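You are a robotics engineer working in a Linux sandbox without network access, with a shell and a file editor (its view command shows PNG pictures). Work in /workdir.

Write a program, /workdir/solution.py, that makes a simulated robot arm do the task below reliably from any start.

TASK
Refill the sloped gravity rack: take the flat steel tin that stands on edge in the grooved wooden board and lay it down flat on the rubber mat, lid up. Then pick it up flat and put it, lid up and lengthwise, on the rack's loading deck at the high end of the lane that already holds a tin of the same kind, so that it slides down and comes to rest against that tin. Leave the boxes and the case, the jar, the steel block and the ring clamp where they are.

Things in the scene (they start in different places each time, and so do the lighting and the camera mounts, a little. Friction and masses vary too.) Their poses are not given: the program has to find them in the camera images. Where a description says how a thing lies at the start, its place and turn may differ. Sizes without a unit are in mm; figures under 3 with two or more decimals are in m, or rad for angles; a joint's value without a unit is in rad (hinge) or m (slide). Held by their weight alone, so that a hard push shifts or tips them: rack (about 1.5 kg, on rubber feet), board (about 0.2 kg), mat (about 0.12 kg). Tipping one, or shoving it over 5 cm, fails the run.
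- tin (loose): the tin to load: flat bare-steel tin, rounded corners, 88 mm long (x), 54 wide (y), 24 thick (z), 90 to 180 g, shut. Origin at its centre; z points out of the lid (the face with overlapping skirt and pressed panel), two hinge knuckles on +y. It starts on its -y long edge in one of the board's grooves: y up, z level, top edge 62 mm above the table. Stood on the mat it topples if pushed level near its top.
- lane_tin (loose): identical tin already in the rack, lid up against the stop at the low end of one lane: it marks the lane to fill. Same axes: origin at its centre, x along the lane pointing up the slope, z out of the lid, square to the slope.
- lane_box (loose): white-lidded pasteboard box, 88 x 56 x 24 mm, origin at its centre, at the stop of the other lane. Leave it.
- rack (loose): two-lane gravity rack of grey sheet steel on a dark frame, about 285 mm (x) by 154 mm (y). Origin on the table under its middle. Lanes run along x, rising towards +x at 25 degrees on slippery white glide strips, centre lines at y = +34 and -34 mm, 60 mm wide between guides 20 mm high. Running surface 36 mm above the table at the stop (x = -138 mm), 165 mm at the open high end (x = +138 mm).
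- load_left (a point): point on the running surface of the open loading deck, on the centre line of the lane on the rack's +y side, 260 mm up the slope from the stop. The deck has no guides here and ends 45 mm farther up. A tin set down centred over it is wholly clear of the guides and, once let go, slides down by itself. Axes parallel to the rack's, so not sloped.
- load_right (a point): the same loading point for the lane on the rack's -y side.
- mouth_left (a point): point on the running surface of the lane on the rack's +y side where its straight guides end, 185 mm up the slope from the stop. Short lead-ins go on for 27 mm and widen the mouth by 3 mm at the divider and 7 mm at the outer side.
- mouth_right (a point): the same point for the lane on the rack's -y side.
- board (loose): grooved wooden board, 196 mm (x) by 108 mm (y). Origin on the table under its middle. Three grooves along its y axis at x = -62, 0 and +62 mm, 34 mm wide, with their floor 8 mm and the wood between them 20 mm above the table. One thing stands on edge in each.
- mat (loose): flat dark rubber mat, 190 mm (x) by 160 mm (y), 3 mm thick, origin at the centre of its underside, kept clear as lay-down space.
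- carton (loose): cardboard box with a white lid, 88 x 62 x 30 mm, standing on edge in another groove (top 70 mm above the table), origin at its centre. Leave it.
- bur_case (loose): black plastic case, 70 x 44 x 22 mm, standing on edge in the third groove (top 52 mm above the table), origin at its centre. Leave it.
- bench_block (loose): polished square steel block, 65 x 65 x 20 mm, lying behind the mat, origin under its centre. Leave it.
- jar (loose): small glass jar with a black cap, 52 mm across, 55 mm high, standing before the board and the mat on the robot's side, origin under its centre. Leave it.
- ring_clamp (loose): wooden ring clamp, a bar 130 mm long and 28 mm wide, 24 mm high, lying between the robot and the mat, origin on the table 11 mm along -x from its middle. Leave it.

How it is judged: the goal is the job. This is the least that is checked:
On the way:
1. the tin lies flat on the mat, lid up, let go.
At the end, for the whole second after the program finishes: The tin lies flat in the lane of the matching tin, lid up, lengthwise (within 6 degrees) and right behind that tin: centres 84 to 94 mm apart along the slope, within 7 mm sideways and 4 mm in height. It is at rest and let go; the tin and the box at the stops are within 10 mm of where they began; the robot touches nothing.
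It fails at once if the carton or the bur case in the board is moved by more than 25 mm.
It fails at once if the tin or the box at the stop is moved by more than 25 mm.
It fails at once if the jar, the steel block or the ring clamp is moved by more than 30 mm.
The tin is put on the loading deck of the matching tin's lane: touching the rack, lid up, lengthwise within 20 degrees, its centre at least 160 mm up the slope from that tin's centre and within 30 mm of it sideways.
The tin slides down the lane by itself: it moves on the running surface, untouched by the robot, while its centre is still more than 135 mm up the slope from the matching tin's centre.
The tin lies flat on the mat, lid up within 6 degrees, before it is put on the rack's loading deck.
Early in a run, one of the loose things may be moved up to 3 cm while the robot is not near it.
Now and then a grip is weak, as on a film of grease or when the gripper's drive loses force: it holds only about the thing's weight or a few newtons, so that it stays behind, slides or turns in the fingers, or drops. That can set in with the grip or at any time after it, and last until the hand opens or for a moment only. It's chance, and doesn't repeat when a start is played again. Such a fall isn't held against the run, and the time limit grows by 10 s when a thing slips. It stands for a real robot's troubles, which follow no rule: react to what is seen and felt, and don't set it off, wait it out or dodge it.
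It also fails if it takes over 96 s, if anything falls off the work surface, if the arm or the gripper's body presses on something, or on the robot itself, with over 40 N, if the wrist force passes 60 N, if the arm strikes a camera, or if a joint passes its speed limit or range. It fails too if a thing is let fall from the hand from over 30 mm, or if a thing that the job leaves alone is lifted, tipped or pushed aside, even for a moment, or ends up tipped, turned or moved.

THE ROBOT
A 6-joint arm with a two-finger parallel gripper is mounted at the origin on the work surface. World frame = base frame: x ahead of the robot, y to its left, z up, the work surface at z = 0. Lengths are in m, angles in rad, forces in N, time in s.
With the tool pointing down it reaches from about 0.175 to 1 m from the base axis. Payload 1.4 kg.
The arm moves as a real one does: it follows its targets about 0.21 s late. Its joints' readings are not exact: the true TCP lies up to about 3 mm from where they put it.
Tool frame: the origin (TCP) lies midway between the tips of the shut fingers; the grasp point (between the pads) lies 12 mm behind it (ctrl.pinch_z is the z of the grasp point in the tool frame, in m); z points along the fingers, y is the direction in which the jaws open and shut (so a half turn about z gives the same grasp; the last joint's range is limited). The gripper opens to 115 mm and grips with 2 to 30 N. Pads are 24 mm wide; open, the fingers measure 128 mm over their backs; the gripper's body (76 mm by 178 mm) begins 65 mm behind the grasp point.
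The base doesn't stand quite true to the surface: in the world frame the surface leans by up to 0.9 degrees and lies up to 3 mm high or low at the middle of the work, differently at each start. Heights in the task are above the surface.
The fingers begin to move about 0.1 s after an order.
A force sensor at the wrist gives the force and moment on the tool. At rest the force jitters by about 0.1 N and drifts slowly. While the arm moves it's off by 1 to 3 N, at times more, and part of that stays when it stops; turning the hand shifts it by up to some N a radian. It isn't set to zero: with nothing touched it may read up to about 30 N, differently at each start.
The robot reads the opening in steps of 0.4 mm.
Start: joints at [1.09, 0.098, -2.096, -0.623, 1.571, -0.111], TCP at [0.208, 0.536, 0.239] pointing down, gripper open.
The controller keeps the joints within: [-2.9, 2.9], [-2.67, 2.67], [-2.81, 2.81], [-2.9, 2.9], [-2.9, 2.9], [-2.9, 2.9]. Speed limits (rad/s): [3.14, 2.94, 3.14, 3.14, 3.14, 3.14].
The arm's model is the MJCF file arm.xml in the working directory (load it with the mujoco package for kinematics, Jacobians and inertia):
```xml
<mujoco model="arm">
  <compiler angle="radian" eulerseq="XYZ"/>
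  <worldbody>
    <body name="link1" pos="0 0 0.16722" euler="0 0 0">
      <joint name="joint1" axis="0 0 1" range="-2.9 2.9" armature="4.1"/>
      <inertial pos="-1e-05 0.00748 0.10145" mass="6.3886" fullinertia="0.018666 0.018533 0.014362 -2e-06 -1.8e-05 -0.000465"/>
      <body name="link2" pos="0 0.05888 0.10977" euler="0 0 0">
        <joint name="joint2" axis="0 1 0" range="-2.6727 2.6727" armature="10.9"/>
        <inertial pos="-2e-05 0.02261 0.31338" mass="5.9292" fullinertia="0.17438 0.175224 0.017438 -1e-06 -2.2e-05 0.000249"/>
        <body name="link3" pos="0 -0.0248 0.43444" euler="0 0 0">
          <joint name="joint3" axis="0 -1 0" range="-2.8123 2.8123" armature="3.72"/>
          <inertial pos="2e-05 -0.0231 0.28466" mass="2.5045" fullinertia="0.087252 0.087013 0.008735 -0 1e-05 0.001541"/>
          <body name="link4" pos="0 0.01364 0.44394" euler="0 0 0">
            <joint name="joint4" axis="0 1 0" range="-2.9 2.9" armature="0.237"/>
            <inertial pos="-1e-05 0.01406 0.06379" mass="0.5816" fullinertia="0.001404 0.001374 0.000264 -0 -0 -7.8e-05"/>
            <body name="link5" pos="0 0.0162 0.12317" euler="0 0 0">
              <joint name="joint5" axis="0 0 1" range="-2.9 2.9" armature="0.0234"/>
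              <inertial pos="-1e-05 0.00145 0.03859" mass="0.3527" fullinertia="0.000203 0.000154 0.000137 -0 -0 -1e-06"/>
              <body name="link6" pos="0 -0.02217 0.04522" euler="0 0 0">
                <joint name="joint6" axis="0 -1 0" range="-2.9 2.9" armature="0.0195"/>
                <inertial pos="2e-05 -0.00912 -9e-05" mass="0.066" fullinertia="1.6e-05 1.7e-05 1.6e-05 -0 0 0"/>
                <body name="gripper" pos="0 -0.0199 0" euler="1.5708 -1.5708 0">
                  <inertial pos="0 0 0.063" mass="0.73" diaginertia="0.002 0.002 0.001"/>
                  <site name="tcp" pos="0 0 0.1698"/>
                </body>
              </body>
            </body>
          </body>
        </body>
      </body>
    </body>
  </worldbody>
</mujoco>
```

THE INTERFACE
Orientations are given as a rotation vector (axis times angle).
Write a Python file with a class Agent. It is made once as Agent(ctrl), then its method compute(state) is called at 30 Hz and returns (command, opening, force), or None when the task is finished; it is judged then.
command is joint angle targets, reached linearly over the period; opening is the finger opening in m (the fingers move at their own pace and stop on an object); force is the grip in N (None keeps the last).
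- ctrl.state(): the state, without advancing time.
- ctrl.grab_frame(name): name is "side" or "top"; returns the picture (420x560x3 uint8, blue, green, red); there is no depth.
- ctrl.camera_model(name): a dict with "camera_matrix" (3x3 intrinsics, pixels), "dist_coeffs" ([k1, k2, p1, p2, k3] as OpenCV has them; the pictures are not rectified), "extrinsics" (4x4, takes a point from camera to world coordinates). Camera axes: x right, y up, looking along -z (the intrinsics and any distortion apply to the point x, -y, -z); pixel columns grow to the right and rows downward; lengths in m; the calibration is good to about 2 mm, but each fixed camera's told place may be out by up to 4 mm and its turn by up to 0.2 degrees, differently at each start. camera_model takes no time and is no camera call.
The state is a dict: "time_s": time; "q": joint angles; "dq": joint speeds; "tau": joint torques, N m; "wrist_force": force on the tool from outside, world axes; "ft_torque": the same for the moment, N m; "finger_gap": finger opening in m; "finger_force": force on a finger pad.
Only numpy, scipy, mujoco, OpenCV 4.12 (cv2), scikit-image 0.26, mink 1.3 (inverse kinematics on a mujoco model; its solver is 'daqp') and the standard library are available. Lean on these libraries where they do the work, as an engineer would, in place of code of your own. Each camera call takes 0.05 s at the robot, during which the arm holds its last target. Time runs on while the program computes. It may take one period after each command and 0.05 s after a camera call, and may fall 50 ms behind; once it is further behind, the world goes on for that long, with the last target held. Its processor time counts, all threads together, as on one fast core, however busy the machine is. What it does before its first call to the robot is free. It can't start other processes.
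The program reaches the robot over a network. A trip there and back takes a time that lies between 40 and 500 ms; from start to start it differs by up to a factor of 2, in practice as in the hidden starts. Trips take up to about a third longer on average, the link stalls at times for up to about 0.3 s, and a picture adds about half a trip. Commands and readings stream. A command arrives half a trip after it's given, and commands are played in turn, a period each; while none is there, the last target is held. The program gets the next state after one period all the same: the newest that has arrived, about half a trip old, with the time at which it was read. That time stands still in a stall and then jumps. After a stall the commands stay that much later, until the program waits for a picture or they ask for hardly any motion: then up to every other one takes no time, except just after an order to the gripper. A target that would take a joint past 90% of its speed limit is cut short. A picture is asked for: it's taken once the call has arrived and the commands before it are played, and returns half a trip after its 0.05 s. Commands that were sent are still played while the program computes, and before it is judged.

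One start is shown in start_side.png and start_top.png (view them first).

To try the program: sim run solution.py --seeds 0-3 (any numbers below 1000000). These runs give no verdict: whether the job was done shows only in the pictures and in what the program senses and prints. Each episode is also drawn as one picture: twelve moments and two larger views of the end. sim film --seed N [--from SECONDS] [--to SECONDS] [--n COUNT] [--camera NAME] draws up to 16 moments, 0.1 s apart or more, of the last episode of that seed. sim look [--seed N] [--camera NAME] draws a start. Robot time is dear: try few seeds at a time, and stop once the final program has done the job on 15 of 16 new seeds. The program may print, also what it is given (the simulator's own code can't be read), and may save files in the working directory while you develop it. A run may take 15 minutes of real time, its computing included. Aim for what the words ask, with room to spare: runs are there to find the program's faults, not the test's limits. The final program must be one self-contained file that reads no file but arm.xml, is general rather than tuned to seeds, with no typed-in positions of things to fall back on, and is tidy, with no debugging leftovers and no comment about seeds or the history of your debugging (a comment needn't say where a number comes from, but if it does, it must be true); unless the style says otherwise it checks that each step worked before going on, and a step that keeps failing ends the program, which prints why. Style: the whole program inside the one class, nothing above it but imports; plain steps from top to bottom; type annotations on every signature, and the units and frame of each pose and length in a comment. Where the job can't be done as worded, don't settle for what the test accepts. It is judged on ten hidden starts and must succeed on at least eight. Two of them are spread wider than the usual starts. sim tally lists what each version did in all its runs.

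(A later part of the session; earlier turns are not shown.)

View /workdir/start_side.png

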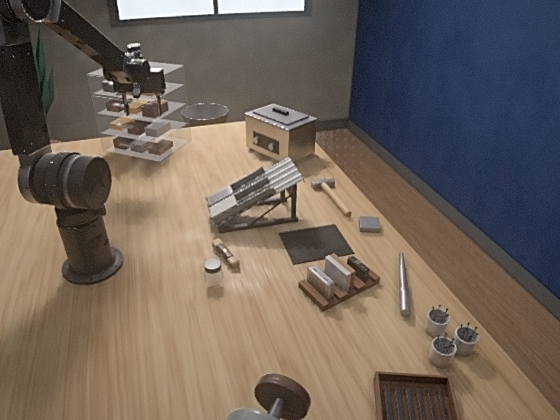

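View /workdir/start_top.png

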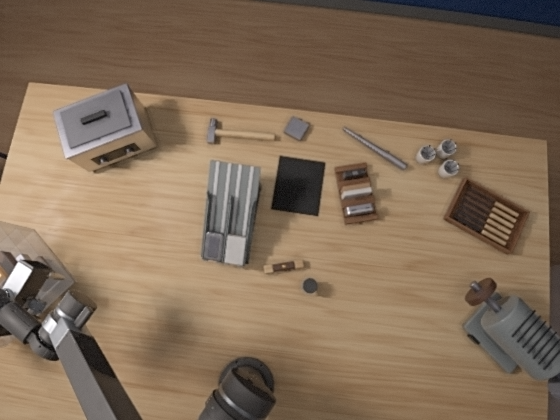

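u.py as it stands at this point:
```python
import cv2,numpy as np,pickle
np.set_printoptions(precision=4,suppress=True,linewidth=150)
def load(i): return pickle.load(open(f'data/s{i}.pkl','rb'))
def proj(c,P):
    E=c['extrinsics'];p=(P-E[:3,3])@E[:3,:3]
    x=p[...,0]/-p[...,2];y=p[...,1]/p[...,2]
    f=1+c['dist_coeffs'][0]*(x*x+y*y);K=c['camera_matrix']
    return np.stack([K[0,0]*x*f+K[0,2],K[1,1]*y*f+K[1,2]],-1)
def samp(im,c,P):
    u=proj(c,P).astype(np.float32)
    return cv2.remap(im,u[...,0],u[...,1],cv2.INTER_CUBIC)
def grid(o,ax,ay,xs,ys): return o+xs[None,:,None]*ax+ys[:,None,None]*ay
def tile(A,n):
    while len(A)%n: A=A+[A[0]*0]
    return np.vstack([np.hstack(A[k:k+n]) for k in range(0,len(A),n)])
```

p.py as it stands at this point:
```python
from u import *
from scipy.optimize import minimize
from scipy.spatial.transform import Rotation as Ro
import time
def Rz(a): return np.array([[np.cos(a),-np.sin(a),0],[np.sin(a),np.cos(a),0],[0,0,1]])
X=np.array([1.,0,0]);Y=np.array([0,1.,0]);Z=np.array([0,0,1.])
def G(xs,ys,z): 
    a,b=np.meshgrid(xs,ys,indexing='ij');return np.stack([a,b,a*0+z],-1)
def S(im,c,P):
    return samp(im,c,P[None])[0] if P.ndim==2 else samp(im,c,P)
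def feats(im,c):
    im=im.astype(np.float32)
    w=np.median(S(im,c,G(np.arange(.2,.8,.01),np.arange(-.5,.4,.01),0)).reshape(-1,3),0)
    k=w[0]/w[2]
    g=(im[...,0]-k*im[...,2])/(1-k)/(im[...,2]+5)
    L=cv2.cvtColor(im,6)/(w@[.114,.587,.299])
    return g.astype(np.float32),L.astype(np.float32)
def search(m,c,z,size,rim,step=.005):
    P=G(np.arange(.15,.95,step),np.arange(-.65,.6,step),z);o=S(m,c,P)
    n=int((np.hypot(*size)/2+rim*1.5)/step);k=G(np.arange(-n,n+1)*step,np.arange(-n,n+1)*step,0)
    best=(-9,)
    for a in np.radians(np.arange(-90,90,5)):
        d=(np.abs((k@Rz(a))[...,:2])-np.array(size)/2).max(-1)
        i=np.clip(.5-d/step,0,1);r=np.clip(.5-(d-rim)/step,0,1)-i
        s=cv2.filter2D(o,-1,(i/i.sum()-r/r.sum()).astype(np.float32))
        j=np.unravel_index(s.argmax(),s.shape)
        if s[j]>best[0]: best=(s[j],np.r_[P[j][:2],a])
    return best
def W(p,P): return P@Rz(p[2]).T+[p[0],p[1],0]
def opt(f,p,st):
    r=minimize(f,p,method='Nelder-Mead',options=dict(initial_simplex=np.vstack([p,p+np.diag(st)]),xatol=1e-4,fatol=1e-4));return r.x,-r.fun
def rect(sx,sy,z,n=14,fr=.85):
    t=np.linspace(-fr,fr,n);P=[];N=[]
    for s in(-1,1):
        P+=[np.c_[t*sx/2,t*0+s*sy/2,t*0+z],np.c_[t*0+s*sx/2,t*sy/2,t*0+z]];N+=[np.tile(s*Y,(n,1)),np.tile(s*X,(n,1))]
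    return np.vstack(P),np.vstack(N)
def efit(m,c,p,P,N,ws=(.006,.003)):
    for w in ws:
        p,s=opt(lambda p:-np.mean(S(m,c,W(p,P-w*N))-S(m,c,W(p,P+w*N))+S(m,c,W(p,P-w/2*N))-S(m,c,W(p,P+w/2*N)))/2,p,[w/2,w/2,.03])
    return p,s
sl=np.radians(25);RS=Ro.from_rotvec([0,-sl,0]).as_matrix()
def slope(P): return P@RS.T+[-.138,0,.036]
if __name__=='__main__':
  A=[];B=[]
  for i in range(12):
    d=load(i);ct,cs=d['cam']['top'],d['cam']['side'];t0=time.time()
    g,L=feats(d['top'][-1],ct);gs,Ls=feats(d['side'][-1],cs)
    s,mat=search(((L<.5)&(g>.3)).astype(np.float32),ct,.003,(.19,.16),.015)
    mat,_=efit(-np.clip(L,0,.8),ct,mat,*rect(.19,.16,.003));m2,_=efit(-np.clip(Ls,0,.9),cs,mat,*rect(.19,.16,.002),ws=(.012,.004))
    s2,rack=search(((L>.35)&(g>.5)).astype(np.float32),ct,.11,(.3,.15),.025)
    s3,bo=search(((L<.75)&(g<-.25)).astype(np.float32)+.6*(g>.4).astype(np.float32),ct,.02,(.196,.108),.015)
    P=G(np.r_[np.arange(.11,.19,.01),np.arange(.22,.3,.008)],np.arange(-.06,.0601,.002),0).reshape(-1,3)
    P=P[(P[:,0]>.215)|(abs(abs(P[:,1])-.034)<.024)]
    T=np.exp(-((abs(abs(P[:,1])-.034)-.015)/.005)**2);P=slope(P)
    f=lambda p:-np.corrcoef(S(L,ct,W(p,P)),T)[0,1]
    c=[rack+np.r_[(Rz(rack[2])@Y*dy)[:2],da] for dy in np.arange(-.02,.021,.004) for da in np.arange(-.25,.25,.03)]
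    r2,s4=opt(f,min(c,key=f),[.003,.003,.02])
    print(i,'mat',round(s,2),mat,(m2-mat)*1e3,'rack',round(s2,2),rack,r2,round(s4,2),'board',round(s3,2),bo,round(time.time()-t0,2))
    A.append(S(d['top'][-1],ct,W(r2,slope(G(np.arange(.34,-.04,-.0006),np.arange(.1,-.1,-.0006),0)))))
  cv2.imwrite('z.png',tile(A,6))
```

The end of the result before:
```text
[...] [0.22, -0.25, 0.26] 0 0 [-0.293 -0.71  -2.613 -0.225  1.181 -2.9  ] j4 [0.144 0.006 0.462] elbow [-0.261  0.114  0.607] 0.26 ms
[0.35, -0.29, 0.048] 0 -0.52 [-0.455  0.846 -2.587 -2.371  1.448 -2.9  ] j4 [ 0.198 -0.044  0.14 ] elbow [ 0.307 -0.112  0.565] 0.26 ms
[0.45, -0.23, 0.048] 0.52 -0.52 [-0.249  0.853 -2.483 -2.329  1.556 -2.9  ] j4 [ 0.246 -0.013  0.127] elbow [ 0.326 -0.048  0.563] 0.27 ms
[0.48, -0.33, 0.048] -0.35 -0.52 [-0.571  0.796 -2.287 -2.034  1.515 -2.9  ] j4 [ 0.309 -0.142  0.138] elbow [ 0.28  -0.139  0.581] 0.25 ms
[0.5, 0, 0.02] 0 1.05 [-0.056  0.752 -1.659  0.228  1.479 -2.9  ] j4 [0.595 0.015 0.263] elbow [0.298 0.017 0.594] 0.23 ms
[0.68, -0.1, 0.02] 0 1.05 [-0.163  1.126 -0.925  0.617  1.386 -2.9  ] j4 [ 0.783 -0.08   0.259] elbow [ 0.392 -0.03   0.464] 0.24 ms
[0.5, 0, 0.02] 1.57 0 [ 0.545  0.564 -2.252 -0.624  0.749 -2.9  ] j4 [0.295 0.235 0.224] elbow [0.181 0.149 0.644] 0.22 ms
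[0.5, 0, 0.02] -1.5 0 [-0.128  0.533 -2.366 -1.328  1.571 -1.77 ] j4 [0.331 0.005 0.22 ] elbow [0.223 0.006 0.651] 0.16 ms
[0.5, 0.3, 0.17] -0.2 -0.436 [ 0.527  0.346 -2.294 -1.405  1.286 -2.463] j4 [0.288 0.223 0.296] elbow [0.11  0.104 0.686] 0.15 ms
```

```bash
cd /workdir; cat > solution.py <<'E'
from collections.abc import Callable, Generator, Sequence
from dataclasses import dataclass
from itertools import product
from typing import Any

import cv2
import mink
import mujoco
import numpy as np
from scipy.ndimage import convolve1d
from scipy.optimize import minimize
from scipy.spatial.transform import Rotation


class Agent:
    """Refills the gravity rack: board -> mat (lid up) -> loading deck.

    The program looks, does the one step that the tin's state calls for, and looks again, so
    that every step is checked and a tin that slipped is taken up from where it landed.

    Units are m, rad, N and s, and the frame is the world's, unless a comment says otherwise.
    A "place" is [x, y, yaw] of a thing on the table.
    A "pose" is [x, y, z, yaw, lean] of the grasp point. The jaws stay level and shut square to
    the heading `yaw`; with lean = 0 the hand points down, with lean > 0 its body leans towards
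    the heading.
    """

    PERIOD = 1 / 30  # s
    OPEN = 0.115  # m, widest finger opening
    GRIP = 20.0  # N
    PARK = np.array([0.22, -0.25, 0.26, 0.0, 0.0])  # pose in which the arm hides nothing
    CARRY = 0.085  # m, height of a carried tin's underside: above the carton and the jar
    # m: length, breadth and height of the tin for each way in which it can rest
    STANCES = {"flat": (0.088, 0.054, 0.024), "edge": (0.088, 0.024, 0.054),
               "end": (0.054, 0.024, 0.088)}
    MAT = (0.190, 0.160, 0.003)  # m, size in the mat's frame
    BOARD = (0.196, 0.108, 0.020)  # m, size in the board's frame
    GROOVES = (-0.062, 0.0, 0.062)  # m, x in the board's frame
    GROOVE_FLOOR = 0.008  # m above the table
    # The slope frame: origin on the running surface at the stop, x up the slope, y the rack's.
    SLOPE = np.radians(25.0)
    STOP = np.array([-0.138, 0.0, 0.036])  # m, the slope frame's origin in the rack's frame
    LANE = 0.034  # m, |y| of the lanes' centre lines in the slope frame

    @dataclass
    class Tin:
        """The tin as it was seen."""

        stance: str  # a key of STANCES
        support: str  # "board", "mat", "table" or "rack"
        centre: np.ndarray  # m, world
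        yaw: float  # rad, world heading of the longer side of its upper face
        score: float  # contrast along the outline of its upper face

    def __init__(self, ctrl: Any) -> None:
        cv2.setNumThreads(1)
        self.ctrl = ctrl
        self.arm = mink.Configuration(mujoco.MjModel.from_xml_path("arm.xml"))
        self.task = mink.FrameTask("tcp", "site", position_cost=1.0, orientation_cost=0.3)
        self.cameras = {name: ctrl.camera_model(name) for name in ("top", "side")}
        # m, world: corrections to the cameras' told places
        self.shift = {name: np.zeros(3) for name in self.cameras}
        self.maps: dict[str, dict[str, np.ndarray]] = {}  # newest pictures, as feature maps
        self.state = ctrl.state()
        self.q = np.array(self.state["q"])  # rad, last joint targets
        self.opening = self.OPEN  # m, last finger order
        self.pose = self._pose_of(self.q)  # last pose ordered
        self.steps = self._refill()

    def compute(self, state: dict[str, Any]) -> tuple[np.ndarray, float, float] | None:
        self.state = state
        try:
            next(self.steps)
        except StopIteration:
            return None
        except RuntimeError as reason:
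            print(f"Gave up: {reason}.")
            return None
        return self.q.copy(), self.opening, self.GRIP

    # ------------------------------------------------------------------ the job

    def _refill(self) -> Generator[None, None, None]:
        """Look, do the step that is due, and repeat until the tin is seen in its lane."""
        yield from self._move([self._raised(self.pose, 0.05), self.PARK])
        tries: dict[str, int] = {}
        self.handled = False
        while True:
            yield from self._look()
            tin = self._find_tin_again() if self.handled else self._survey()
            if self._is_loaded(tin):
                print("Done: the tin rests behind the matching tin.")
                return
            if tin.stance == "flat" and tin.support != "mat":
                name, step = "bring the tin to the mat", self._fetch
            elif tin.stance == "flat" and self._shows_lid(tin):
                name, step = "load the tin into its lane", self._load
            else:
                name, step = "turn the tin lid up onto the mat", self._turn
            tries[name] = tries.get(name, 0) + 1
            if tries[name] > 5:
                raise RuntimeError(f"five tries to {name} failed")
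            print(f"{self.state['time_s']:.1f} s: {name}")
            yield from step(tin)
            yield from self._park()

    def _turn(self, tin: Tin) -> Generator[None, None, None]:
        """Grip the tin by its ends, roll it a quarter turn and lay it on the mat."""
        length, _, height = self.STANCES[tin.stance]
        grasp, release, centre = self._plan_turn(tin)
        if not (yield from self._pick(tin, grasp, length, feel=False)):
            return
        lifted = self._raised(grasp, max(self.CARRY + height / 2 - tin.centre[2], 0.03))
        route = [lifted]
        if tin.support == "board":  # leave along the groove, not over the carton and the case
            along = self._heading(tin.yaw)
            reach = np.clip(along @ (release - grasp)[:3], -0.10, 0.10)  # m
            route.append(self._offset(lifted, reach * along))
        above = self._raised(release, lifted[2] - release[2])
        above[4] = (grasp[4] + release[4]) / 2
        if not (yield from self._carry([*route, above, self._raised(release, 0.04),
                                        self._raised(release, 0.012)])):
            return
        yield from self._touch(np.array([0.0, 0.0, -1.0]), 0.030)
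        self.expected = centre
        if self._holds():
            self.jaw_axis = self._heading(release[3] + np.pi / 2)
        yield from self._set_fingers(self.OPEN)

    def _load(self, tin: Tin) -> Generator[None, None, None]:
        """Pick the flat tin up by its sides, set it on the loading deck and let it slide."""
        width = self.STANCES["flat"][1]
        yaw = self.rack[2] + self._wrap(tin.yaw - self.rack[2], np.pi)
        grasp = np.array([*tin.centre, yaw, 0.0])
        if not (yield from self._pick(tin, grasp, width, feel=True)):
            return
        grasp = self.pose.copy()
        # m, slope frame: just above the loading point, in line with the middle of the lead-ins
        seat = self._on_slope(self.rack, np.array([0.265, self.lane * (self.LANE + 0.0015), 0.014]))
        normal = self._slope_axes(self.rack)[:, 2]
        release = np.array([*seat, self.rack[2], -self.SLOPE])
        above = self._offset(release, 0.06 * normal)
        lifted = self._raised(grasp, above[2] - grasp[2])
        lifted[3] = self.rack[2] + (yaw - self.rack[2]) / 2
        route = [self._raised(grasp, 0.13), lifted, above]
        if not (yield from self._carry([*route, self._offset(release, 0.014 * normal)])):
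            return
        touched = yield from self._touch(-normal, 0.032)
        if self._holds() and not touched:
            print("The deck was not felt: putting the tin back.")
            if (yield from self._carry([*route[::-1], self._raised(grasp, 0.008)])):
                yield from self._touch(np.array([0.0, 0.0, -1.0]), 0.016)
            yield from self._set_fingers(self.OPEN)
            return
        yield from self._set_fingers(width + 0.03)
        yield from self._move([above])

    def _fetch(self, tin: Tin) -> Generator[None, None, None]:
        """Bring a tin that lies flat somewhere else to the middle of the mat."""
        length, width, height = self.STANCES["flat"]
        if tin.support == "rack":
            if self._to_slope(tin.centre)[0] < 0.21:  # m: the lead-ins end here
                raise RuntimeError("the tin lies between the guides, where no finger fits, "
                                   "and not behind the matching tin")
            yaw = self.rack[2] + self._wrap(tin.yaw - self.rack[2], np.pi)
            hold = tin.centre + 0.012 * self._slope_axes(self.rack)[:, 0]  # m, world
            grasp, span = np.array([*hold, yaw, -self.SLOPE]), width
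        else:
            grasps = [np.array([*tin.centre, self._wrap(tin.yaw + turn, np.pi), 0.0])
                      for turn in (0.0, np.pi / 2)]
            by_ends = self._clutter(grasps[0], width) > self._clutter(grasps[1], length) + 0.05
            grasp, span = (grasps[1], length) if by_ends else (grasps[0], width)
        if not (yield from self._pick(tin, grasp, span, feel=True)):
            return
        yaw = self.rack[2]
        release = np.array([*self.mat[:2], self.MAT[2] + height / 2 + 0.002, yaw, 0.0])
        lifted = self._raised(grasp, self.CARRY)
        above = self._raised(release, lifted[2] - release[2])
        if not (yield from self._carry([lifted, above, self._raised(release, 0.012)])):
            return
        yield from self._touch(np.array([0.0, 0.0, -1.0]), 0.030)
        if self._holds():
            self.jaw_axis = self._heading(yaw + np.pi / 2)
        yield from self._set_fingers(self.OPEN)

    def _is_loaded(self, tin: Tin) -> bool:
        """Whether the tin lies in the matching lane, one tin's length up from the other tin."""
        along, across, _ = self._to_slope(tin.centre)  # m, slope frame
        return bool(tin.support == "rack" and abs(across - self.lane * self.LANE) < 0.012
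                    and abs(along - 1.5 * self.STANCES["flat"][0]) < 0.012)

    # ------------------------------------------------------------------ planning

    def _plan_turn(self, tin: Tin) -> tuple[np.ndarray, np.ndarray, np.ndarray]:
        """Grasp pose, release pose and the tin's new centre (m, world) for a quarter turn."""
        _, breadth, height = self.STANCES[tin.stance]
        # The top rolls towards `heading`; the hand starts on the other side, which ends up on top.
        # `back` and `up` (m) lead from the tin's centre to the grasp point.
        if tin.stance == "flat":
            heading = np.pi + self._wrap(tin.yaw + np.pi / 2, np.pi)
            lean, back, up, best_heading = np.radians(55), 0.013, 0.008, self.rack[2] + np.pi
        else:
            heading = tin.yaw - self._lid_side(tin) * np.pi / 2
            lean, back, up, best_heading = np.radians(30), 0.006, height / 2 - 0.015, self.rack[2]
        hold = tin.centre - back * self._heading(heading) + [0.0, 0.0, up]
        plans = []
        for swing, dx, dy in product(np.radians(np.arange(-75, 76, 15)), (-0.025, 0.0),
                                     (-0.018, 0.0, 0.018)):
            centre = self._to_world(self.mat, np.array([dx, dy, self.MAT[2] + breadth / 2]))
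            yaw = best_heading + swing
            point = centre + up * self._heading(yaw) + [0.0, 0.0, back]
            release = np.array([*point, yaw, np.pi / 2 - lean])
            cost = (abs(swing) + 4 * abs(dy) + dx - 100 * min(self._room(release), 0.030))
            plans.append((cost, release, centre))
        for index, flip in product(np.argsort([plan[0] for plan in plans]), (0.0, np.pi)):
            _, release, centre = plans[index]
            poses = [np.array([*hold, heading, -lean]), release.copy()]
            for pose in poses:  # half a turn of the hand about itself gives the same grasp
                pose[3:] = self._wrap(pose[3] + flip, 2 * np.pi), pose[4] * np.cos(flip)
            if all(self._reaches(pose) for pose in poses) and self._room(release) > 0.005:
                return poses[0], poses[1], centre
        raise RuntimeError("there is no room or reach to turn the tin over")

    def _room(self, pose: np.ndarray) -> float:
        """Level distance (m) from the gripper's body to the rack and the board."""
        body = self._grid(np.linspace(-0.038, 0.038, 3), np.linspace(-0.089, 0.089, 7), 0.0)
        body = np.concatenate([body - [0.0, 0.0, z] for z in (0.065, 0.10, 0.135)])  # m, tool axes
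        points = pose[:3] + body.reshape(-1, 3) @ self._hand_axes(pose).T
        gaps = [(np.abs(self._to_local(place, points)[:, :2]) - half).max(axis=1).min()
                for place, half in ((self.rack, (0.145, 0.079)), (self.board, (0.098, 0.056)))]
        return float(min(gaps))

    def _reaches(self, pose: np.ndarray) -> bool:
        """Whether the arm can take this pose, elbow up, with its last joint off the limit."""
        bearing = np.arctan2(pose[1], pose[0])
        guess = [bearing, 0.6, -2.0, -1.0 + pose[4] * np.cos(pose[3] - bearing), np.pi / 2,
                 np.clip(bearing - pose[3], -2.8, 2.8)]
        q = self._solve(pose, np.array(guess), 12)
        return bool(np.linalg.norm(self.task.compute_error(self.arm)) < 1e-3 and abs(q[5]) < 2.8)

    # ------------------------------------------------------------------ handling

    def _pick(self, tin: Tin, grasp: np.ndarray, span: float,
              feel: bool) -> Generator[None, None, bool]:
        """Grip the tin across `span` (m); with `feel`, first find its support by touch."""
        self.span = span
        self.opening = min(span + 0.036, self.OPEN)
        up = self._slope_axes(self.rack)[:, 2] if tin.support == "rack" else np.array([0, 0, 1.0])
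        hover = self._offset(grasp, 0.09 * up)
        seen = self._fit_tin("side", tin.stance, tin.support, tin.centre, tin.yaw)
        yield from self._move([self._raised(hover, max(self._safe_height(hover) - hover[2], 0.0)),
                               hover])
        if not self.handled:  # things may have been moved since the last look
            yield from self._wait(0.1)
            self._grab("side")
            now = self._fit_tin("side", tin.stance, tin.support, tin.centre, tin.yaw)
            if np.linalg.norm(now.centre - seen.centre) > 0.005 or now.score < 0.4 * seen.score:
                print("The tin is no longer where it was seen.")
                return False
        self.handled = True
        self.expected = tin.centre
        if feel:
            yield from self._move([self._offset(grasp, 0.010 * up)], speed=0.12)
            yield from self._touch(-up, 0.022)
            yield from self._move([self._offset(self.pose, 0.003 * up)])
        else:
            yield from self._move([grasp], speed=0.10)
        yield from self._settle()
        yield from self._set_fingers(span - 0.02)
        if not self._holds():
            print(f"The fingers stopped at {1000 * self.state['finger_gap']:.0f} mm: no grip.")
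            yield from self._set_fingers(min(span + 0.036, self.OPEN))
            yield from self._move([hover])
            return False
        return True

    def _holds(self) -> bool:
        """Whether the fingers are stopped by the tin."""
        return bool(abs(self.state["finger_gap"] - self.span) < 0.006)

    def _carry(self, route: Sequence[np.ndarray]) -> Generator[None, None, bool]:
        """Move through the poses with the tin; stop if it leaves the fingers."""
        for _ in self._move(route, speed=0.20):
            self.expected = self._pose_of(self.state["q"])[:3]
            if self.state["finger_gap"] < self.span - 0.015:
                print("The tin slipped out of the fingers.")
                return False
            yield
        return True

    def _touch(self, direction: np.ndarray, limit: float) -> Generator[None, None, bool]:
        """Creep along a world direction, `limit` m at most, and stop where contact is felt."""
        yield from self._settle()
        start, origin = self.pose.copy(), self._pose_of(self.state["q"])[:3]
        forces = [-direction @ self.state["wrist_force"]]  # N, against the motion
        depths = [0.0]  # m along the direction, as the joints read
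        ordered = 0.0  # m along the direction
        for _ in range(round(8.0 / self.PERIOD)):
            forces.append(-direction @ self.state["wrist_force"])
            depths.append(direction @ (self._pose_of(self.state["q"])[:3] - origin))
            if forces[-1] - np.median(forces[-30:]) > 4.0:
                self._order(self._offset(start, depths[-2] * direction))
                yield from self._wait(0.25)
                return True
            if depths[-1] > limit - 0.001:
                break
            # The order never leads the readings by much, however late they come.
            ordered = min(ordered + 0.010 * self.PERIOD, max(depths[-1] + 0.005, ordered), limit)
            self._order(self._offset(start, ordered * direction))
            yield
        return False

    def _set_fingers(self, opening: float) -> Generator[None, None, None]:
        """Order an opening (m) and wait until the fingers have moved and stopped."""
        self.opening = opening
        first = last = self.state["finger_gap"]
        since = self.state["time_s"]
        for _ in range(round(2.5 / self.PERIOD)):
            yield
            if abs(self.state["finger_gap"] - last) > 0.0006:
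                last, since = self.state["finger_gap"], self.state["time_s"]
            elif last != first and self.state["time_s"] - since > 0.15:
                return

    def _park(self) -> Generator[None, None, None]:
        """Rise, straighten the hand and leave the cameras' view."""
        clear = self._raised(self.pose, 0.06)
        high = self._raised(clear, max(self._safe_height(clear) - clear[2], 0.0))
        high[4] /= 2
        yield from self._move([clear, high, self.PARK])

    def _safe_height(self, pose: np.ndarray) -> float:
        """Height (m) of the grasp point for travel between this pose and the parking pose."""
        beside_rack = self._to_local(self.rack, pose[:3])[1]  # m, y in the rack's frame
        return float(np.interp(beside_rack, [-0.30, -0.14], [0.15, 0.25]))

    # ------------------------------------------------------------------ motion

    def _move(self, route: Sequence[np.ndarray],
              speed: float = 0.35) -> Generator[None, None, None]:
        """Move through the poses in straight lines with rounded corners; speed in m/s."""
        poses = np.array([self.pose, *route])
        legs = np.diff(poses, axis=0)
        spans = np.maximum(np.linalg.norm(legs[:, :3], axis=1) / speed,
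                           np.linalg.norm(legs[:, 3:], axis=1) / 1.3)  # s, turning at 1.3 rad/s
        knots = np.concatenate([[0.0], np.cumsum(spans + 1e-6)])
        window = np.hanning(15)
        times = np.arange(-6, knots[-1] / self.PERIOD + 7) * self.PERIOD
        path = np.column_stack([np.interp(times, knots, column) for column in poses.T])
        for pose in convolve1d(path, window / window.sum(), axis=0, mode="nearest"):
            before = self.q
            self._order(pose)
            ticks = int(np.abs(self.q - before).max() / (2.2 * self.PERIOD)) + 1  # 2.2 rad/s
            for self.q in np.linspace(before, self.q, ticks + 1)[1:]:
                yield

    def _settle(self) -> Generator[None, None, None]:
        """Wait until the readings show the arm at rest at its target."""
        for _ in range(round(2.0 / self.PERIOD)):
            if (np.abs(self.state["q"] - self.q).max() < 0.004
                    and np.abs(self.state["dq"]).max() < 0.012):
                return
            yield

    def _wait(self, seconds: float) -> Generator[None, None, None]:
        for _ in range(round(seconds / self.PERIOD)):
            yield

    def _order(self, pose: np.ndarray) -> None:
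        self.pose, self.q = pose, self._solve(pose, self.q, 3)

    def _solve(self, pose: np.ndarray, q: np.ndarray, rounds: int) -> np.ndarray:
        """Joint angles for a pose, starting from q."""
        axes = self._hand_axes(pose)
        tcp = pose[:3] - self.ctrl.pinch_z * axes[:, 2]  # m, world
        self.task.set_target(
            mink.SE3.from_rotation_and_translation(mink.SO3.from_matrix(axes), tcp))
        self.arm.update(q)
        for _ in range(rounds):
            self.arm.integrate_inplace(mink.solve_ik(self.arm, [self.task], 1.0, "daqp", 1e-5), 1.0)
        return self.arm.q.copy()

    def _pose_of(self, q: np.ndarray) -> np.ndarray:
        """The pose that these joint angles give."""
        self.arm.update(np.asarray(q))
        tool = self.arm.get_transform_frame_to_world("tcp", "site").as_matrix()[:3]
        yaw = np.arctan2(tool[0, 1], -tool[1, 1])
        lean = np.arctan2(-tool[2, 0], -tool[2, 2])
        return np.array([*(tool[:, 3] + self.ctrl.pinch_z * tool[:, 2]), yaw, lean])

    # ------------------------------------------------------------------ seeing the scene

    def _look(self) -> Generator[None, None, None]:
        """Take both pictures once the arm has caught up with its orders."""
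        yield from self._wait(0.15)
        for camera in self.cameras:
            self._grab(camera)

    def _grab(self, camera: str) -> None:
        """Take a picture and turn it into maps of its colours, relative to the table's wood."""
        image = self.ctrl.grab_frame(camera).astype(np.float32)
        table = self._grid(np.arange(0.2, 0.8, 0.01), np.arange(-0.5, 0.4, 0.01), 0.0)  # m, world
        wood = np.median(self._sample(camera, image, table).reshape(-1, 3), axis=0)
        blue, green, red = cv2.split(image)
        tint = float(wood[0] / wood[2])
        grey = (blue - tint * red) / (1 - tint) / (red + 5)  # 0 for wood, 1 for neutral grey
        light = cv2.cvtColor(image, cv2.COLOR_BGR2GRAY) / float(wood @ [0.114, 0.587, 0.299])
        ruddy = (float(wood[1] / wood[2]) - (green + 5) / (red + 5)) / 0.12  # 1 for the board
        self.maps[camera] = {"grey": grey, "light": light, "ruddy": np.clip(ruddy, 0, 1),
                             "steel": np.clip(grey, 0, 1) * np.clip(light, 0, 1)}

    def _survey(self) -> Tin:
        """Find the mat, the rack, the lane to fill, the board and the tin in it."""
        self.shift = {name: np.zeros(3) for name in self.cameras}
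        self.jaw_axis = None
        self._find_mat()
        self._reconcile_cameras()
        self._find_rack()
        self._find_lane()
        self._find_board()
        tin = self._find_tin_in_board()
        self._remember_background(tin)
        return tin

    def _find_mat(self) -> None:
        top = self.maps["top"]
        dark = (top["light"] < 0.55) & (top["ruddy"] < 0.4)
        score, place = self._search([(dark, [(0, 0.19, 0.16, 3.0), (0, 0.23, 0.20, -3.0)])], 0.003)
        if score < 0.5:
            raise RuntimeError("the mat is not to be seen")
        self.mat = self._fit_mat("top", place)

    def _fit_mat(self, camera: str, place: np.ndarray) -> np.ndarray:
        darkness = -np.clip(self.maps[camera]["light"], 0, 0.85)
        return self._fit_outline(camera, darkness, place, self.MAT, (0.014, 0.004))[0]

    def _reconcile_cameras(self) -> None:
        """Shift both cameras so that they see the mat at the same, most likely, place."""
        gap = np.append(self._fit_mat("side", self.mat)[:2] - self.mat[:2], 0.0)  # m, world
        sight = self.mat[:2] - self.cameras["side"]["extrinsics"][:2, 3]
        sight = np.append(sight / np.linalg.norm(sight), 0.0)
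        # Across its line of sight the side camera is as good as the top one; along it, worse.
        self.shift["top"] = 0.5 * gap - 0.3 * (gap @ sight) * sight
        self.shift["side"] = self.shift["top"] - gap
        self.mat = self.mat + self.shift["top"]

    def _find_rack(self) -> None:
        top = self.maps["top"]
        sheet = (top["light"] > 0.3) & (top["grey"] > 0.5)
        _, place = self._search([(sheet, [(0, 0.30, 0.15, 3.0), (0, 0.35, 0.20, -3.0)])], 0.11)
        fits = [self._fit_rack(place + [0.0, 0.0, turn], 0.27) for turn in (0.0, np.pi)]
        self.rack, score = fits[int(fits[1][1] > fits[0][1])]
        self.rack[2] = self._wrap(self.rack[2], 2 * np.pi)
        if score < 0.25:
            raise RuntimeError("the rack is not to be seen")

    def _fit_rack(self, place: np.ndarray, swing: float) -> tuple[np.ndarray, float]:
        """Fit the glide strips and the deck's edges, near a place and within `swing` of its yaw."""
        light = np.log(np.maximum(self.maps["top"]["light"], 0.1))
        grey = np.clip(self.maps["top"]["grey"], 0, 1)
        # m, slope frame
        strips = self._grid(np.r_[0.11:0.19:0.02, 0.225:0.30:0.008],
                            np.array([-0.0515, -0.0165, 0.0165, 0.0515]), 0.0)
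        strips = np.stack([strips + [0.0, dy, 0.0] for dy in (-0.008, -0.002, 0.002, 0.008)])
        end = self._grid(0.305 + np.array([-0.008, -0.003, 0.003, 0.008]),
                         np.linspace(-0.065, 0.065, 14), 0.0)
        sides = self._grid(np.linspace(0.24, 0.295, 6), np.array([-0.085, -0.067, 0.067, 0.085]), 0)

        def score(trial: np.ndarray) -> float:
            ridge = self._sample("top", light, self._on_slope(trial, strips))
            ridge = np.clip(np.minimum(ridge[1] - ridge[0], ridge[2] - ridge[3]), -0.1, 0.5)
            step = self._sample("top", grey, self._on_slope(trial, end)).mean(axis=1)
            rim = self._sample("top", grey, self._on_slope(trial, sides)).mean(axis=0)
            return float(ridge.mean() + 0.1 * step @ [1, 1, -1, -1] + 0.05 * rim @ [-1, 1, 1, -1])

        trials = [np.append(self._to_world(place, np.array([dx, dy, 0.0]))[:2], place[2] + turn)
                  for dx, dy, turn in product((-0.02, 0.0, 0.02), np.linspace(-0.03, 0.03, 13),
                                              np.arange(-swing, swing + 0.01, 0.045))]
        return self._maximise(score, max(trials, key=score), (0.008, 0.003, 0.02))

    def _find_lane(self) -> None:
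        """The tin's lid is cooler in colour than the box's, and embossed where that is plain."""
        lid = self._grid(np.linspace(0.008, 0.080, 25), np.linspace(-0.021, 0.021, 15), 0.024)
        likeness = []
        for side in (-1, 1):
            points = self._on_slope(self.rack, lid + [0.0, side * self.LANE, 0.0])
            light = self._sample("top", self.maps["top"]["light"], points)
            relief = np.abs(np.diff(np.log(light), axis=1)).mean()
            likeness.append(20 * relief + self._sample("top", self.maps["top"]["grey"], points).mean())
        self.lane = 1 if likeness[1] > likeness[0] else -1  # sign of y in the rack's frame

    def _find_board(self) -> None:
        top = self.maps["top"]
        wood, things = top["ruddy"] > 0.5, top["grey"] > 0.4
        score, place = self._search(
            [(wood, [(x, 0.022, 0.10, 0.5) for x in (-0.088, -0.031, 0.031, 0.088)]),
             (things, [(x, 0.03, 0.08, 0.3) for x in self.GROOVES]),
             (wood | things, [(0, 0.27, 0.17, -2.0)])], 0.03)
        if score < 0.5:
            raise RuntimeError("the board is not to be seen")
        self.board, _ = self._fit_outline("top", top["ruddy"], place,
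                                          (*self.BOARD[:2], 0.014), (0.008, 0.004))

    # ------------------------------------------------------------------ seeing the tin

    def _find_tin_in_board(self) -> Tin:
        """Of the three things in the grooves, the one with a steel top edge and hinge knuckles."""
        z = self.GROOVE_FLOOR + self.STANCES["edge"][2] / 2  # m, height of the tin's centre
        tins = [self._fit_tin("top", "edge", "board",
                              self._to_world(self.board, np.array([x, 0.0, z])),
                              self.board[2] + np.pi / 2) for x in self.GROOVES]
        tin = tins[int(np.argmax([tin.score + min(self._knuckles(tin)[1], 0.15) for tin in tins]))]
        if tin.score < 0.2:
            raise RuntimeError("the tin is not to be seen in the board")
        return tin

    def _remember_background(self, tin: Tin) -> None:
        """Keep the top picture, and where it shows steel other than the tin."""
        corners = np.array(list(product((-0.5, 0.5), repeat=3))) * np.add(
            self.STANCES[tin.stance], (0.016, 0.016, 0.0))  # m, from the tin's centre
        pixels = self._project("top", self._on_tin(tin, corners) - [0, 0, corners[-1, 2]])
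        others = (self.maps["top"]["steel"] > 0.35).astype(np.uint8)
        cv2.fillConvexPoly(others, cv2.convexHull(np.round(pixels).astype(np.int32)), 0)
        self.other_steel = cv2.dilate(others, np.ones((3, 3), np.uint8)) > 0
        self.background = self.maps["top"]["light"]
        self.background_rack = self.rack.copy()

    def _find_tin_again(self) -> Tin:
        """Find the tin wherever it is now, and the mat and the rack in case they have moved."""
        self._find_mat()
        rack, score = self._fit_rack(self.rack, 0.09)
        if score > 0.25:
            self.rack = rack
        tin = self._find_tin_off_rack() or self._find_tin_on_rack()
        if tin is None:
            raise RuntimeError("the tin is not to be seen any more")
        if self.jaw_axis is not None and tin.support == "mat":
            # The jaws centred the tin, so along them its place ties the cameras to the arm.
            error = self.jaw_axis @ (self.expected - tin.centre) * self.jaw_axis  # m, world
            if np.linalg.norm(error) < 0.012:
                self.shift = {name: shift + error for name, shift in self.shift.items()}
                for point in (self.mat, self.rack, self.board, self.background_rack, tin.centre):
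                    point += error
        self.jaw_axis = None
        if tin.support != "rack":
            self._remember_background(tin)
        return tin

    def _find_tin_off_rack(self) -> Tin | None:
        """Try the tin's three stances on the steel that the background doesn't account for."""
        ground = self._grid(np.arange(0.2, 0.9, 0.003), np.arange(-0.6, 0.6, 0.003), 0.04)  # m
        steel = (self.maps["top"]["steel"] > 0.35) & ~self.other_steel
        fresh = (self._sample("top", steel.astype(np.float32), ground) > 0.5).astype(np.uint8)
        fresh = cv2.morphologyEx(fresh, cv2.MORPH_OPEN, np.ones((5, 5), np.uint8))
        count, labels = cv2.connectedComponents(fresh)
        deck = self._grid(np.array([0.0, 0.305]), np.array([-0.075, 0.075]), 0.012)  # slope frame
        deck = cv2.convexHull(self._project("top", self._on_slope(self.rack, deck)).reshape(-1, 2))
        eye = self.cameras["top"]["extrinsics"][:3, 3]  # m, world
        best, best_merit = None, 0.2
        for label in range(1, count):
            points = ground[labels == label]
            middle = points.mean(axis=0)
            pixel = self._project("top", middle).tolist()
            if not 60 < len(points) < 1000 or cv2.pointPolygonTest(deck, pixel, False) > 0:
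                continue
            axis = np.linalg.eigh(np.cov(points[:, :2].T))[1][:, 1]
            support, floor = self._support(middle)
            for stance, (_, _, height) in self.STANCES.items():
                centre = eye + (middle - eye) * (eye[2] - floor - height) / (eye[2] - middle[2])
                tin = self._fit_tin("top", stance, support, centre - [0.0, 0.0, height / 2],
                                    np.arctan2(axis[1], axis[0]))
                merit = tin.score - 0.3 * np.linalg.norm((tin.centre - self.expected)[:2])
                if merit > best_merit:
                    best, best_merit = tin, merit
        if best is not None and best.support == "mat":
            outline = self._outline((*self.STANCES[best.stance][:2], 0.0))[0]
            reach = np.abs(self._to_local(self.mat, self._on_tin(best, outline)))  # m, mat's frame
            if (reach[..., :2] > np.divide(self.MAT[:2], 2)).any():
                best.support = "table"
        return best

    def _support(self, point: np.ndarray) -> tuple[str, float]:
        """What lies under a world point, and the height (m) at which a tin rests on it."""
        for name, place, size, floor in (("mat", self.mat, self.MAT, self.MAT[2]),
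                                         ("board", self.board, self.BOARD, self.GROOVE_FLOOR)):
            if (np.abs(self._to_local(place, point)[:2]) < np.divide(size[:2], 2)).all():
                return name, floor
        return "table", 0.0

    def _find_tin_on_rack(self) -> Tin | None:
        """Find the tin-sized patch in which the rack no longer looks as it did."""
        length, width, height = self.STANCES["flat"]
        step = 0.002  # m
        plane = self._grid(np.arange(0.0, 0.36, step), np.arange(-0.11, 0.11, step), height)
        now = self._sample("top", self.maps["top"]["light"], self._on_slope(self.rack, plane))
        then = self._sample("top", self.background, self._on_slope(self.background_rack, plane))
        change = np.clip(np.abs(now - then) / (now + then) / 0.08, 0, 1)
        boxes = [(0, length, width, 2.0), (0, length + 0.016, width + 0.016, -1.5)]
        score, place = self._match([(change, boxes)], plane, step)
        if score < 0.3:
            return None
        centre = self._on_slope(self.rack, np.array([*place[:2], height / 2]))
        return self.Tin("flat", "rack", centre, self.rack[2] + place[2], score)

    def _fit_tin(self, camera: str, stance: str, support: str, centre: np.ndarray,
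                 yaw: float) -> Tin:
        """Fit the outline of the tin's upper face, starting from a centre (m, world) and a yaw."""
        length, breadth, height = self.STANCES[stance]
        place, score = self._fit_outline(
            camera, self.maps[camera]["steel"], np.append(centre[:2], yaw),
            (length - 0.002, breadth, centre[2] + height / 2), (0.008, 0.004))
        return self.Tin(stance, support, np.append(place[:2], centre[2]), place[2], score)

    def _knuckles(self, tin: Tin) -> tuple[float, float]:
        """Where the two dark hinge knuckles lie across the upper face (m), and how dark they are."""
        across = np.linspace(-0.006, 0.006, 25)
        knuckles = self._face(tin, np.r_[-0.026:-0.017:0.002, 0.018:0.027:0.002], across)
        depth = self._face(tin, np.linspace(-0.008, 0.008, 9), across) - knuckles
        weight = np.maximum(depth - depth.max() + 0.08, 0.0)
        return float(weight @ across / weight.sum()), float(depth.max())

    def _lid_side(self, tin: Tin) -> int:
        """+1 if the lid of a standing tin is to the left of its heading, else -1."""
        offset, depth = self._knuckles(tin)  # the hinge lies towards the lid
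        left, right = self._face(tin, np.linspace(-0.018, 0.018, 13), np.array([0.007, -0.007]))
        skirt = (left - right) / (left + right)  # and the lid's skirt is the brighter side
        return 1 if skirt / 0.04 + (depth > 0.1) * offset / 0.001 > 0 else -1

    def _shows_lid(self, tin: Tin) -> bool:
        """Whether the upper face has the lid's darker pressed panel inside a bright rim."""
        along = np.linspace(-0.025, 0.025, 11)
        rim = self._face(tin, along, np.array([-0.022, -0.020, 0.020, 0.022])).mean()
        panel = self._face(tin, along, np.linspace(-0.014, 0.014, 8)).mean()
        return bool(rim > 1.06 * panel)

    def _face(self, tin: Tin, along: np.ndarray, across: np.ndarray) -> np.ndarray:
        """Mean lightness of lines along the tin's upper face; m from the middle of that face."""
        points = self._on_tin(tin, self._grid(along, across, 0.0))
        return self._sample("top", self.maps["top"]["light"], points).mean(axis=0)

    def _clutter(self, grasp: np.ndarray, span: float) -> float:
        """The share of the ground under the open fingers that is neither bare table nor mat."""
        reach = span / 2 + np.linspace(0.010, 0.026, 5)  # m from the grasp point, along the jaws
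        fingers = self._grid(np.linspace(-0.015, 0.015, 7), np.r_[-reach, reach], 0.015)
        points = self._to_world(grasp[[0, 1, 3]], fingers)
        on_mat = (np.abs(self._to_local(self.mat, points)[..., :2])
                  < np.divide(self.MAT[:2], 2) + 0.004).all(axis=-1)
        grey = self._sample("top", self.maps["top"]["grey"], points)
        ruddy = self._sample("top", self.maps["top"]["ruddy"], points)
        return float((((grey > 0.4) | (ruddy > 0.5)) & ~on_mat).mean())

    # ------------------------------------------------------------------ picture tools

    def _search(self, layers: Sequence[tuple[np.ndarray, list[tuple]]],
                height: float) -> tuple[float, np.ndarray]:
        """Match masks of the top picture over the whole work area, at a height (m)."""
        step = 0.006  # m
        plane = self._grid(np.arange(0.15, 0.95, step), np.arange(-0.65, 0.60, step), height)
        return self._match([(self._sample("top", mask.astype(np.float32), plane), boxes)
                            for mask, boxes in layers], plane, step)

    def _match(self, layers: Sequence[tuple[np.ndarray, list[tuple]]], plane: np.ndarray,
               step: float) -> tuple[float, np.ndarray]:
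        """Best score and place of a pattern on maps sampled on `plane`, `step` m apart.

        Each map comes with its boxes: (x, length, width, weight), in m in the pattern's frame.
        """
        radius = max(np.hypot(abs(x) + length / 2, width / 2)
                     for _, boxes in layers for x, length, width, _ in boxes)
        offsets = step * np.arange(-round(radius / step), round(radius / step) + 1)
        best_score, best_place = -np.inf, np.zeros(3)
        for yaw in np.radians(np.arange(-90, 90, 6)):
            local = self._to_local(np.array([0.0, 0.0, yaw]), self._grid(offsets, offsets, 0.0))
            scores = np.zeros(plane.shape[:2], np.float32)
            for image, boxes in layers:
                kernel = np.zeros(local.shape[:2], np.float32)
                for x, length, width, weight in boxes:
                    outside = np.maximum(np.abs(local[..., 0] - x) - length / 2,
                                         np.abs(local[..., 1]) - width / 2)
                    box = np.clip(0.5 - outside / step, 0, 1)
                    kernel += weight * box / box.sum()
                scores += cv2.filter2D(image, -1, kernel, borderType=cv2.BORDER_REPLICATE)
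            if scores.max() > best_score:
                cell = np.unravel_index(scores.argmax(), scores.shape)
                best_score, best_place = float(scores.max()), np.append(plane[cell][:2], yaw)
        return best_score, best_place

    def _fit_outline(self, camera: str, image: np.ndarray, place: np.ndarray, size: Sequence[float],
                     widths: Sequence[float]) -> tuple[np.ndarray, float]:
        """Fit a level rectangle (length, width, height; m) that is brighter inside than out.

        The contrast is taken over bands of each of the `widths` (m) in turn. Returns the place
        and the contrast, in which the weakest side counts for half.
        """
        points, normals = self._outline(size)

        def contrasts(trial: np.ndarray) -> np.ndarray:
            values = self._sample(camera, image, self._to_world(trial, bands)).mean(axis=2)
            return np.array([0.5, 0.5, -0.5, -0.5]) @ values

        def score(trial: np.ndarray) -> float:
            return float(contrasts(trial).mean())

        for width in widths:
            bands = np.stack([points + share * width * normals for share in (-1, -0.4, 0.4, 1)])
            place, _ = self._maximise(score, place, (width / 2, width / 2, 0.03))
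        return place, (score(place) + float(contrasts(place).min())) / 2

    @staticmethod
    def _outline(size: Sequence[float]) -> tuple[np.ndarray, np.ndarray]:
        """Points (m, its own frame) on the four sides of a level rectangle, and their normals."""
        normals = np.array([[1.0, 0, 0], [-1.0, 0, 0], [0, 1.0, 0], [0, -1.0, 0]])[:, None]
        along = np.linspace(-0.8, 0.8, 14)[None, :, None] * normals[..., [1, 0, 2]]
        return (normals + along) * np.divide(size, 2) + [0.0, 0.0, size[2]], normals

    @staticmethod
    def _maximise(score: Callable[[np.ndarray], float], start: np.ndarray,
                  steps: Sequence[float]) -> tuple[np.ndarray, float]:
        def cost(trial: np.ndarray) -> float:
            return -score(trial)

        simplex = np.vstack([start, start + np.diag(steps)])
        result = minimize(cost, start, method="Nelder-Mead",
                          options={"initial_simplex": simplex, "xatol": 2e-4, "fatol": 1e-3})
        return result.x, -float(result.fun)

    def _sample(self, camera: str, image: np.ndarray, points: np.ndarray) -> np.ndarray:
        """The values that a camera's picture, or a map of it, has at world points."""
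        pixels = self._project(camera, points).reshape(-1, points.shape[-2], 2)
        values = cv2.remap(image, pixels, None, cv2.INTER_LINEAR, borderMode=cv2.BORDER_REPLICATE)
        return values.reshape(points.shape[:-1] + image.shape[2:])

    def _project(self, camera: str, points: np.ndarray) -> np.ndarray:
        """Pixels (column, row) of world points."""
        model = self.cameras[camera]
        mount = np.asarray(model["extrinsics"])
        local = (points - mount[:3, 3] - self.shift[camera]) @ mount[:3, :3] * [1, -1, -1]
        pixels, _ = cv2.projectPoints(local.reshape(-1, 3), np.zeros(3), np.zeros(3),
                                      model["camera_matrix"], model["dist_coeffs"])
        return pixels.reshape(*points.shape[:-1], 2).astype(np.float32)

    # ------------------------------------------------------------------ frames

    def _on_tin(self, tin: Tin, points: np.ndarray) -> np.ndarray:
        """Points given from the middle of the tin's upper face (x along it, z up) -> world."""
        top = tin.centre[2] + self.STANCES[tin.stance][2] / 2
        return self._to_world(np.append(tin.centre[:2], tin.yaw), points + [0.0, 0.0, top])

    def _slope_axes(self, rack: np.ndarray) -> np.ndarray:
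        """The slope frame's axes as columns, in the world, for the rack at a place."""
        cos, sin = np.cos(self.SLOPE), np.sin(self.SLOPE)
        return self._turning(rack[2]) @ np.array([[cos, 0, -sin], [0, 1, 0], [sin, 0, cos]])

    def _on_slope(self, rack: np.ndarray, points: np.ndarray) -> np.ndarray:
        """Slope frame -> world, for the rack at a place."""
        return self._to_world(rack, self.STOP) + points @ self._slope_axes(rack).T

    def _to_slope(self, points: np.ndarray) -> np.ndarray:
        """World -> slope frame."""
        return (points - self._to_world(self.rack, self.STOP)) @ self._slope_axes(self.rack)

    def _to_world(self, place: np.ndarray, points: np.ndarray) -> np.ndarray:
        """The frame of a thing at a place -> world."""
        return points @ self._turning(place[2]).T + [place[0], place[1], 0.0]

    def _to_local(self, place: np.ndarray, points: np.ndarray) -> np.ndarray:
        """World -> the frame of a thing at a place."""
        return (points - [place[0], place[1], 0.0]) @ self._turning(place[2])

    @staticmethod
    def _hand_axes(pose: np.ndarray) -> np.ndarray:
        """The tool's axes as columns, in the world."""
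        return Rotation.from_euler("ZYX", [pose[3], pose[4], np.pi]).as_matrix()

    @staticmethod
    def _turning(yaw: float) -> np.ndarray:
        cos, sin = np.cos(yaw), np.sin(yaw)
        return np.array([[cos, -sin, 0.0], [sin, cos, 0.0], [0.0, 0.0, 1.0]])

    @staticmethod
    def _heading(yaw: float) -> np.ndarray:
        return np.array([np.cos(yaw), np.sin(yaw), 0.0])

    @staticmethod
    def _offset(pose: np.ndarray, shift: np.ndarray) -> np.ndarray:
        """The pose moved by `shift` (m, world)."""
        return pose + [*shift, 0.0, 0.0]

    @staticmethod
    def _raised(pose: np.ndarray, rise: float) -> np.ndarray:
        """The pose moved up by `rise` (m)."""
        return pose + [0.0, 0.0, rise, 0.0, 0.0]

    @staticmethod
    def _wrap(angle: float, period: float) -> float:
        """The equivalent angle nearest to zero."""
        return (angle + period / 2) % period - period / 2

    @staticmethod
    def _grid(xs: np.ndarray, ys: np.ndarray, z: float) -> np.ndarray:
        """Points [x, y, z] with one row for each x and one column for each y."""
        return np.stack(np.broadcast_arrays(xs[:, None], ys[None, :], z), axis=-1)
E
cat > off.py <<'E'
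from u import *
import time,sys
from solution import Agent
class C:
    pinch_z=-.0115
    def __init__(s,d): s.d=d
    def camera_model(s,n): return s.d['cam'][n]
    def state(s): return s.d['st'][0]
    def grab_frame(s,n): return s.d[n][-1]
if __name__=='__main__':
  A=[]
  for i in range(12):
    d=load(i);a=Agent(C(d));t0=time.process_time();a._grab('top');a._grab('side');tin=a._survey();t1=time.process_time()
    g,r,c=a._plan_turn(tin)
    l,rr=a._face(tin, np.linspace(-0.018, 0.018, 13), np.array([0.007, -0.007]))
    s=a._fit_tin('side','edge','board',tin.centre,tin.yaw)
    print(i,'t %.2f %.2f'%(t1-t0,time.process_time()-t1),'lane',a.lane,'rack %.2f'%a._fit_rack(a.rack,0)[1],'tin',(a._to_local(a.board,tin.centre)[:2]*1e3).round(1),'%.2f'%tin.score,'lid',a._lid_side(tin),np.round(a._knuckles(tin),4),'%.3f'%((l-rr)/(l+rr)),'side',((s.centre-tin.centre)[:2]*1e3).round(1),'%.2f'%s.score,'room %.3f'%a._room(r),round(r[3]-a.rack[2],2))
    A.append(a._sample('top',d['top'][-1],a._on_slope(a.rack,a._grid(np.arange(.34,-.04,-.001),np.arange(.1,-.1,-.001),0))))
  cv2.imwrite('z.png',tile(A,6))
E
python off.py
```

View /workdir/z.png

```text
0 t 0.87 0.04 lane 1 rack 0.42 tin [52.5 -2.6] 0.34 lid 1 [0.0003 0.141 ] 0.075 side [-1.8 -6. ] 0.31 room 0.056 0.0
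1 t 0.84 0.03 lane 1 rack 0.62 tin [-59.2  10.6] 0.28 lid 1 [0.002  0.1388] 0.054 side [1.5 1.2] 0.27 room 0.084 0.0
2 t 0.77 0.04 lane 1 rack 0.52 tin [-0.2  6.3] 0.36 lid 1 [0.0014 0.1732] 0.071 side [-1.8 -6.5] 0.44 room 0.033 0.0
3 t 0.88 0.04 lane 1 rack 0.59 tin [-63.7   6. ] 0.40 lid 1 [0.0012 0.0966] 0.072 side [ 0.4 -3. ] 0.25 room 0.048 0.0
4 t 0.97 0.03 lane 1 rack 0.52 tin [-6.8 10. ] 0.41 lid 1 [0.0018 0.1726] 0.111 side [ 2.7 -1.9] 0.38 room 0.065 0.0
5 t 0.79 0.04 lane 1 rack 0.65 tin [63.6  6.2] 0.30 lid 1 [0.0013 0.1364] 0.085 side [ 1.5 -4.4] 0.27 room 0.071 0.0
6 t 0.78 0.03 lane 1 rack 0.43 tin [-64.2   8.2] 0.32 lid 1 [0.0011 0.1743] 0.056 side [-1.4 -1.4] 0.23 room 0.032 0.0
7 t 0.72 0.03 lane -1 rack 0.51 tin [-63.8   3.1] 0.38 lid 1 [0.0002 0.1446] 0.105 side [-1.3 -7.7] 0.34 room 0.088 0.0
8 t 0.83 0.03 lane 1 rack 0.53 tin [61.  -0.5] 0.40 lid 1 [0.0004 0.15  ] 0.071 side [ 0.6 -0.9] 0.26 room 0.089 0.0
9 t 0.86 0.03 lane -1 rack 0.59 tin [2.8 6.4] 0.37 lid 1 [0.0016 0.1643] 0.036 side [2.2 0.1] 0.24 room 0.032 0.0
10 t 0.82 0.03 lane 1 rack 0.54 tin [59.9  7.4] 0.35 lid 1 [0.0003 0.1433] 0.108 side [ 0.8 -4.6] 0.29 room 0.033 0.0
11 t 0.87 0.03 lane -1 rack 0.57 tin [-6.7  4.6] 0.39 lid 1 [0.0016 0.1557] 0.049 side [ 1.  -4.9] 0.35 room 0.034 0.0
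```

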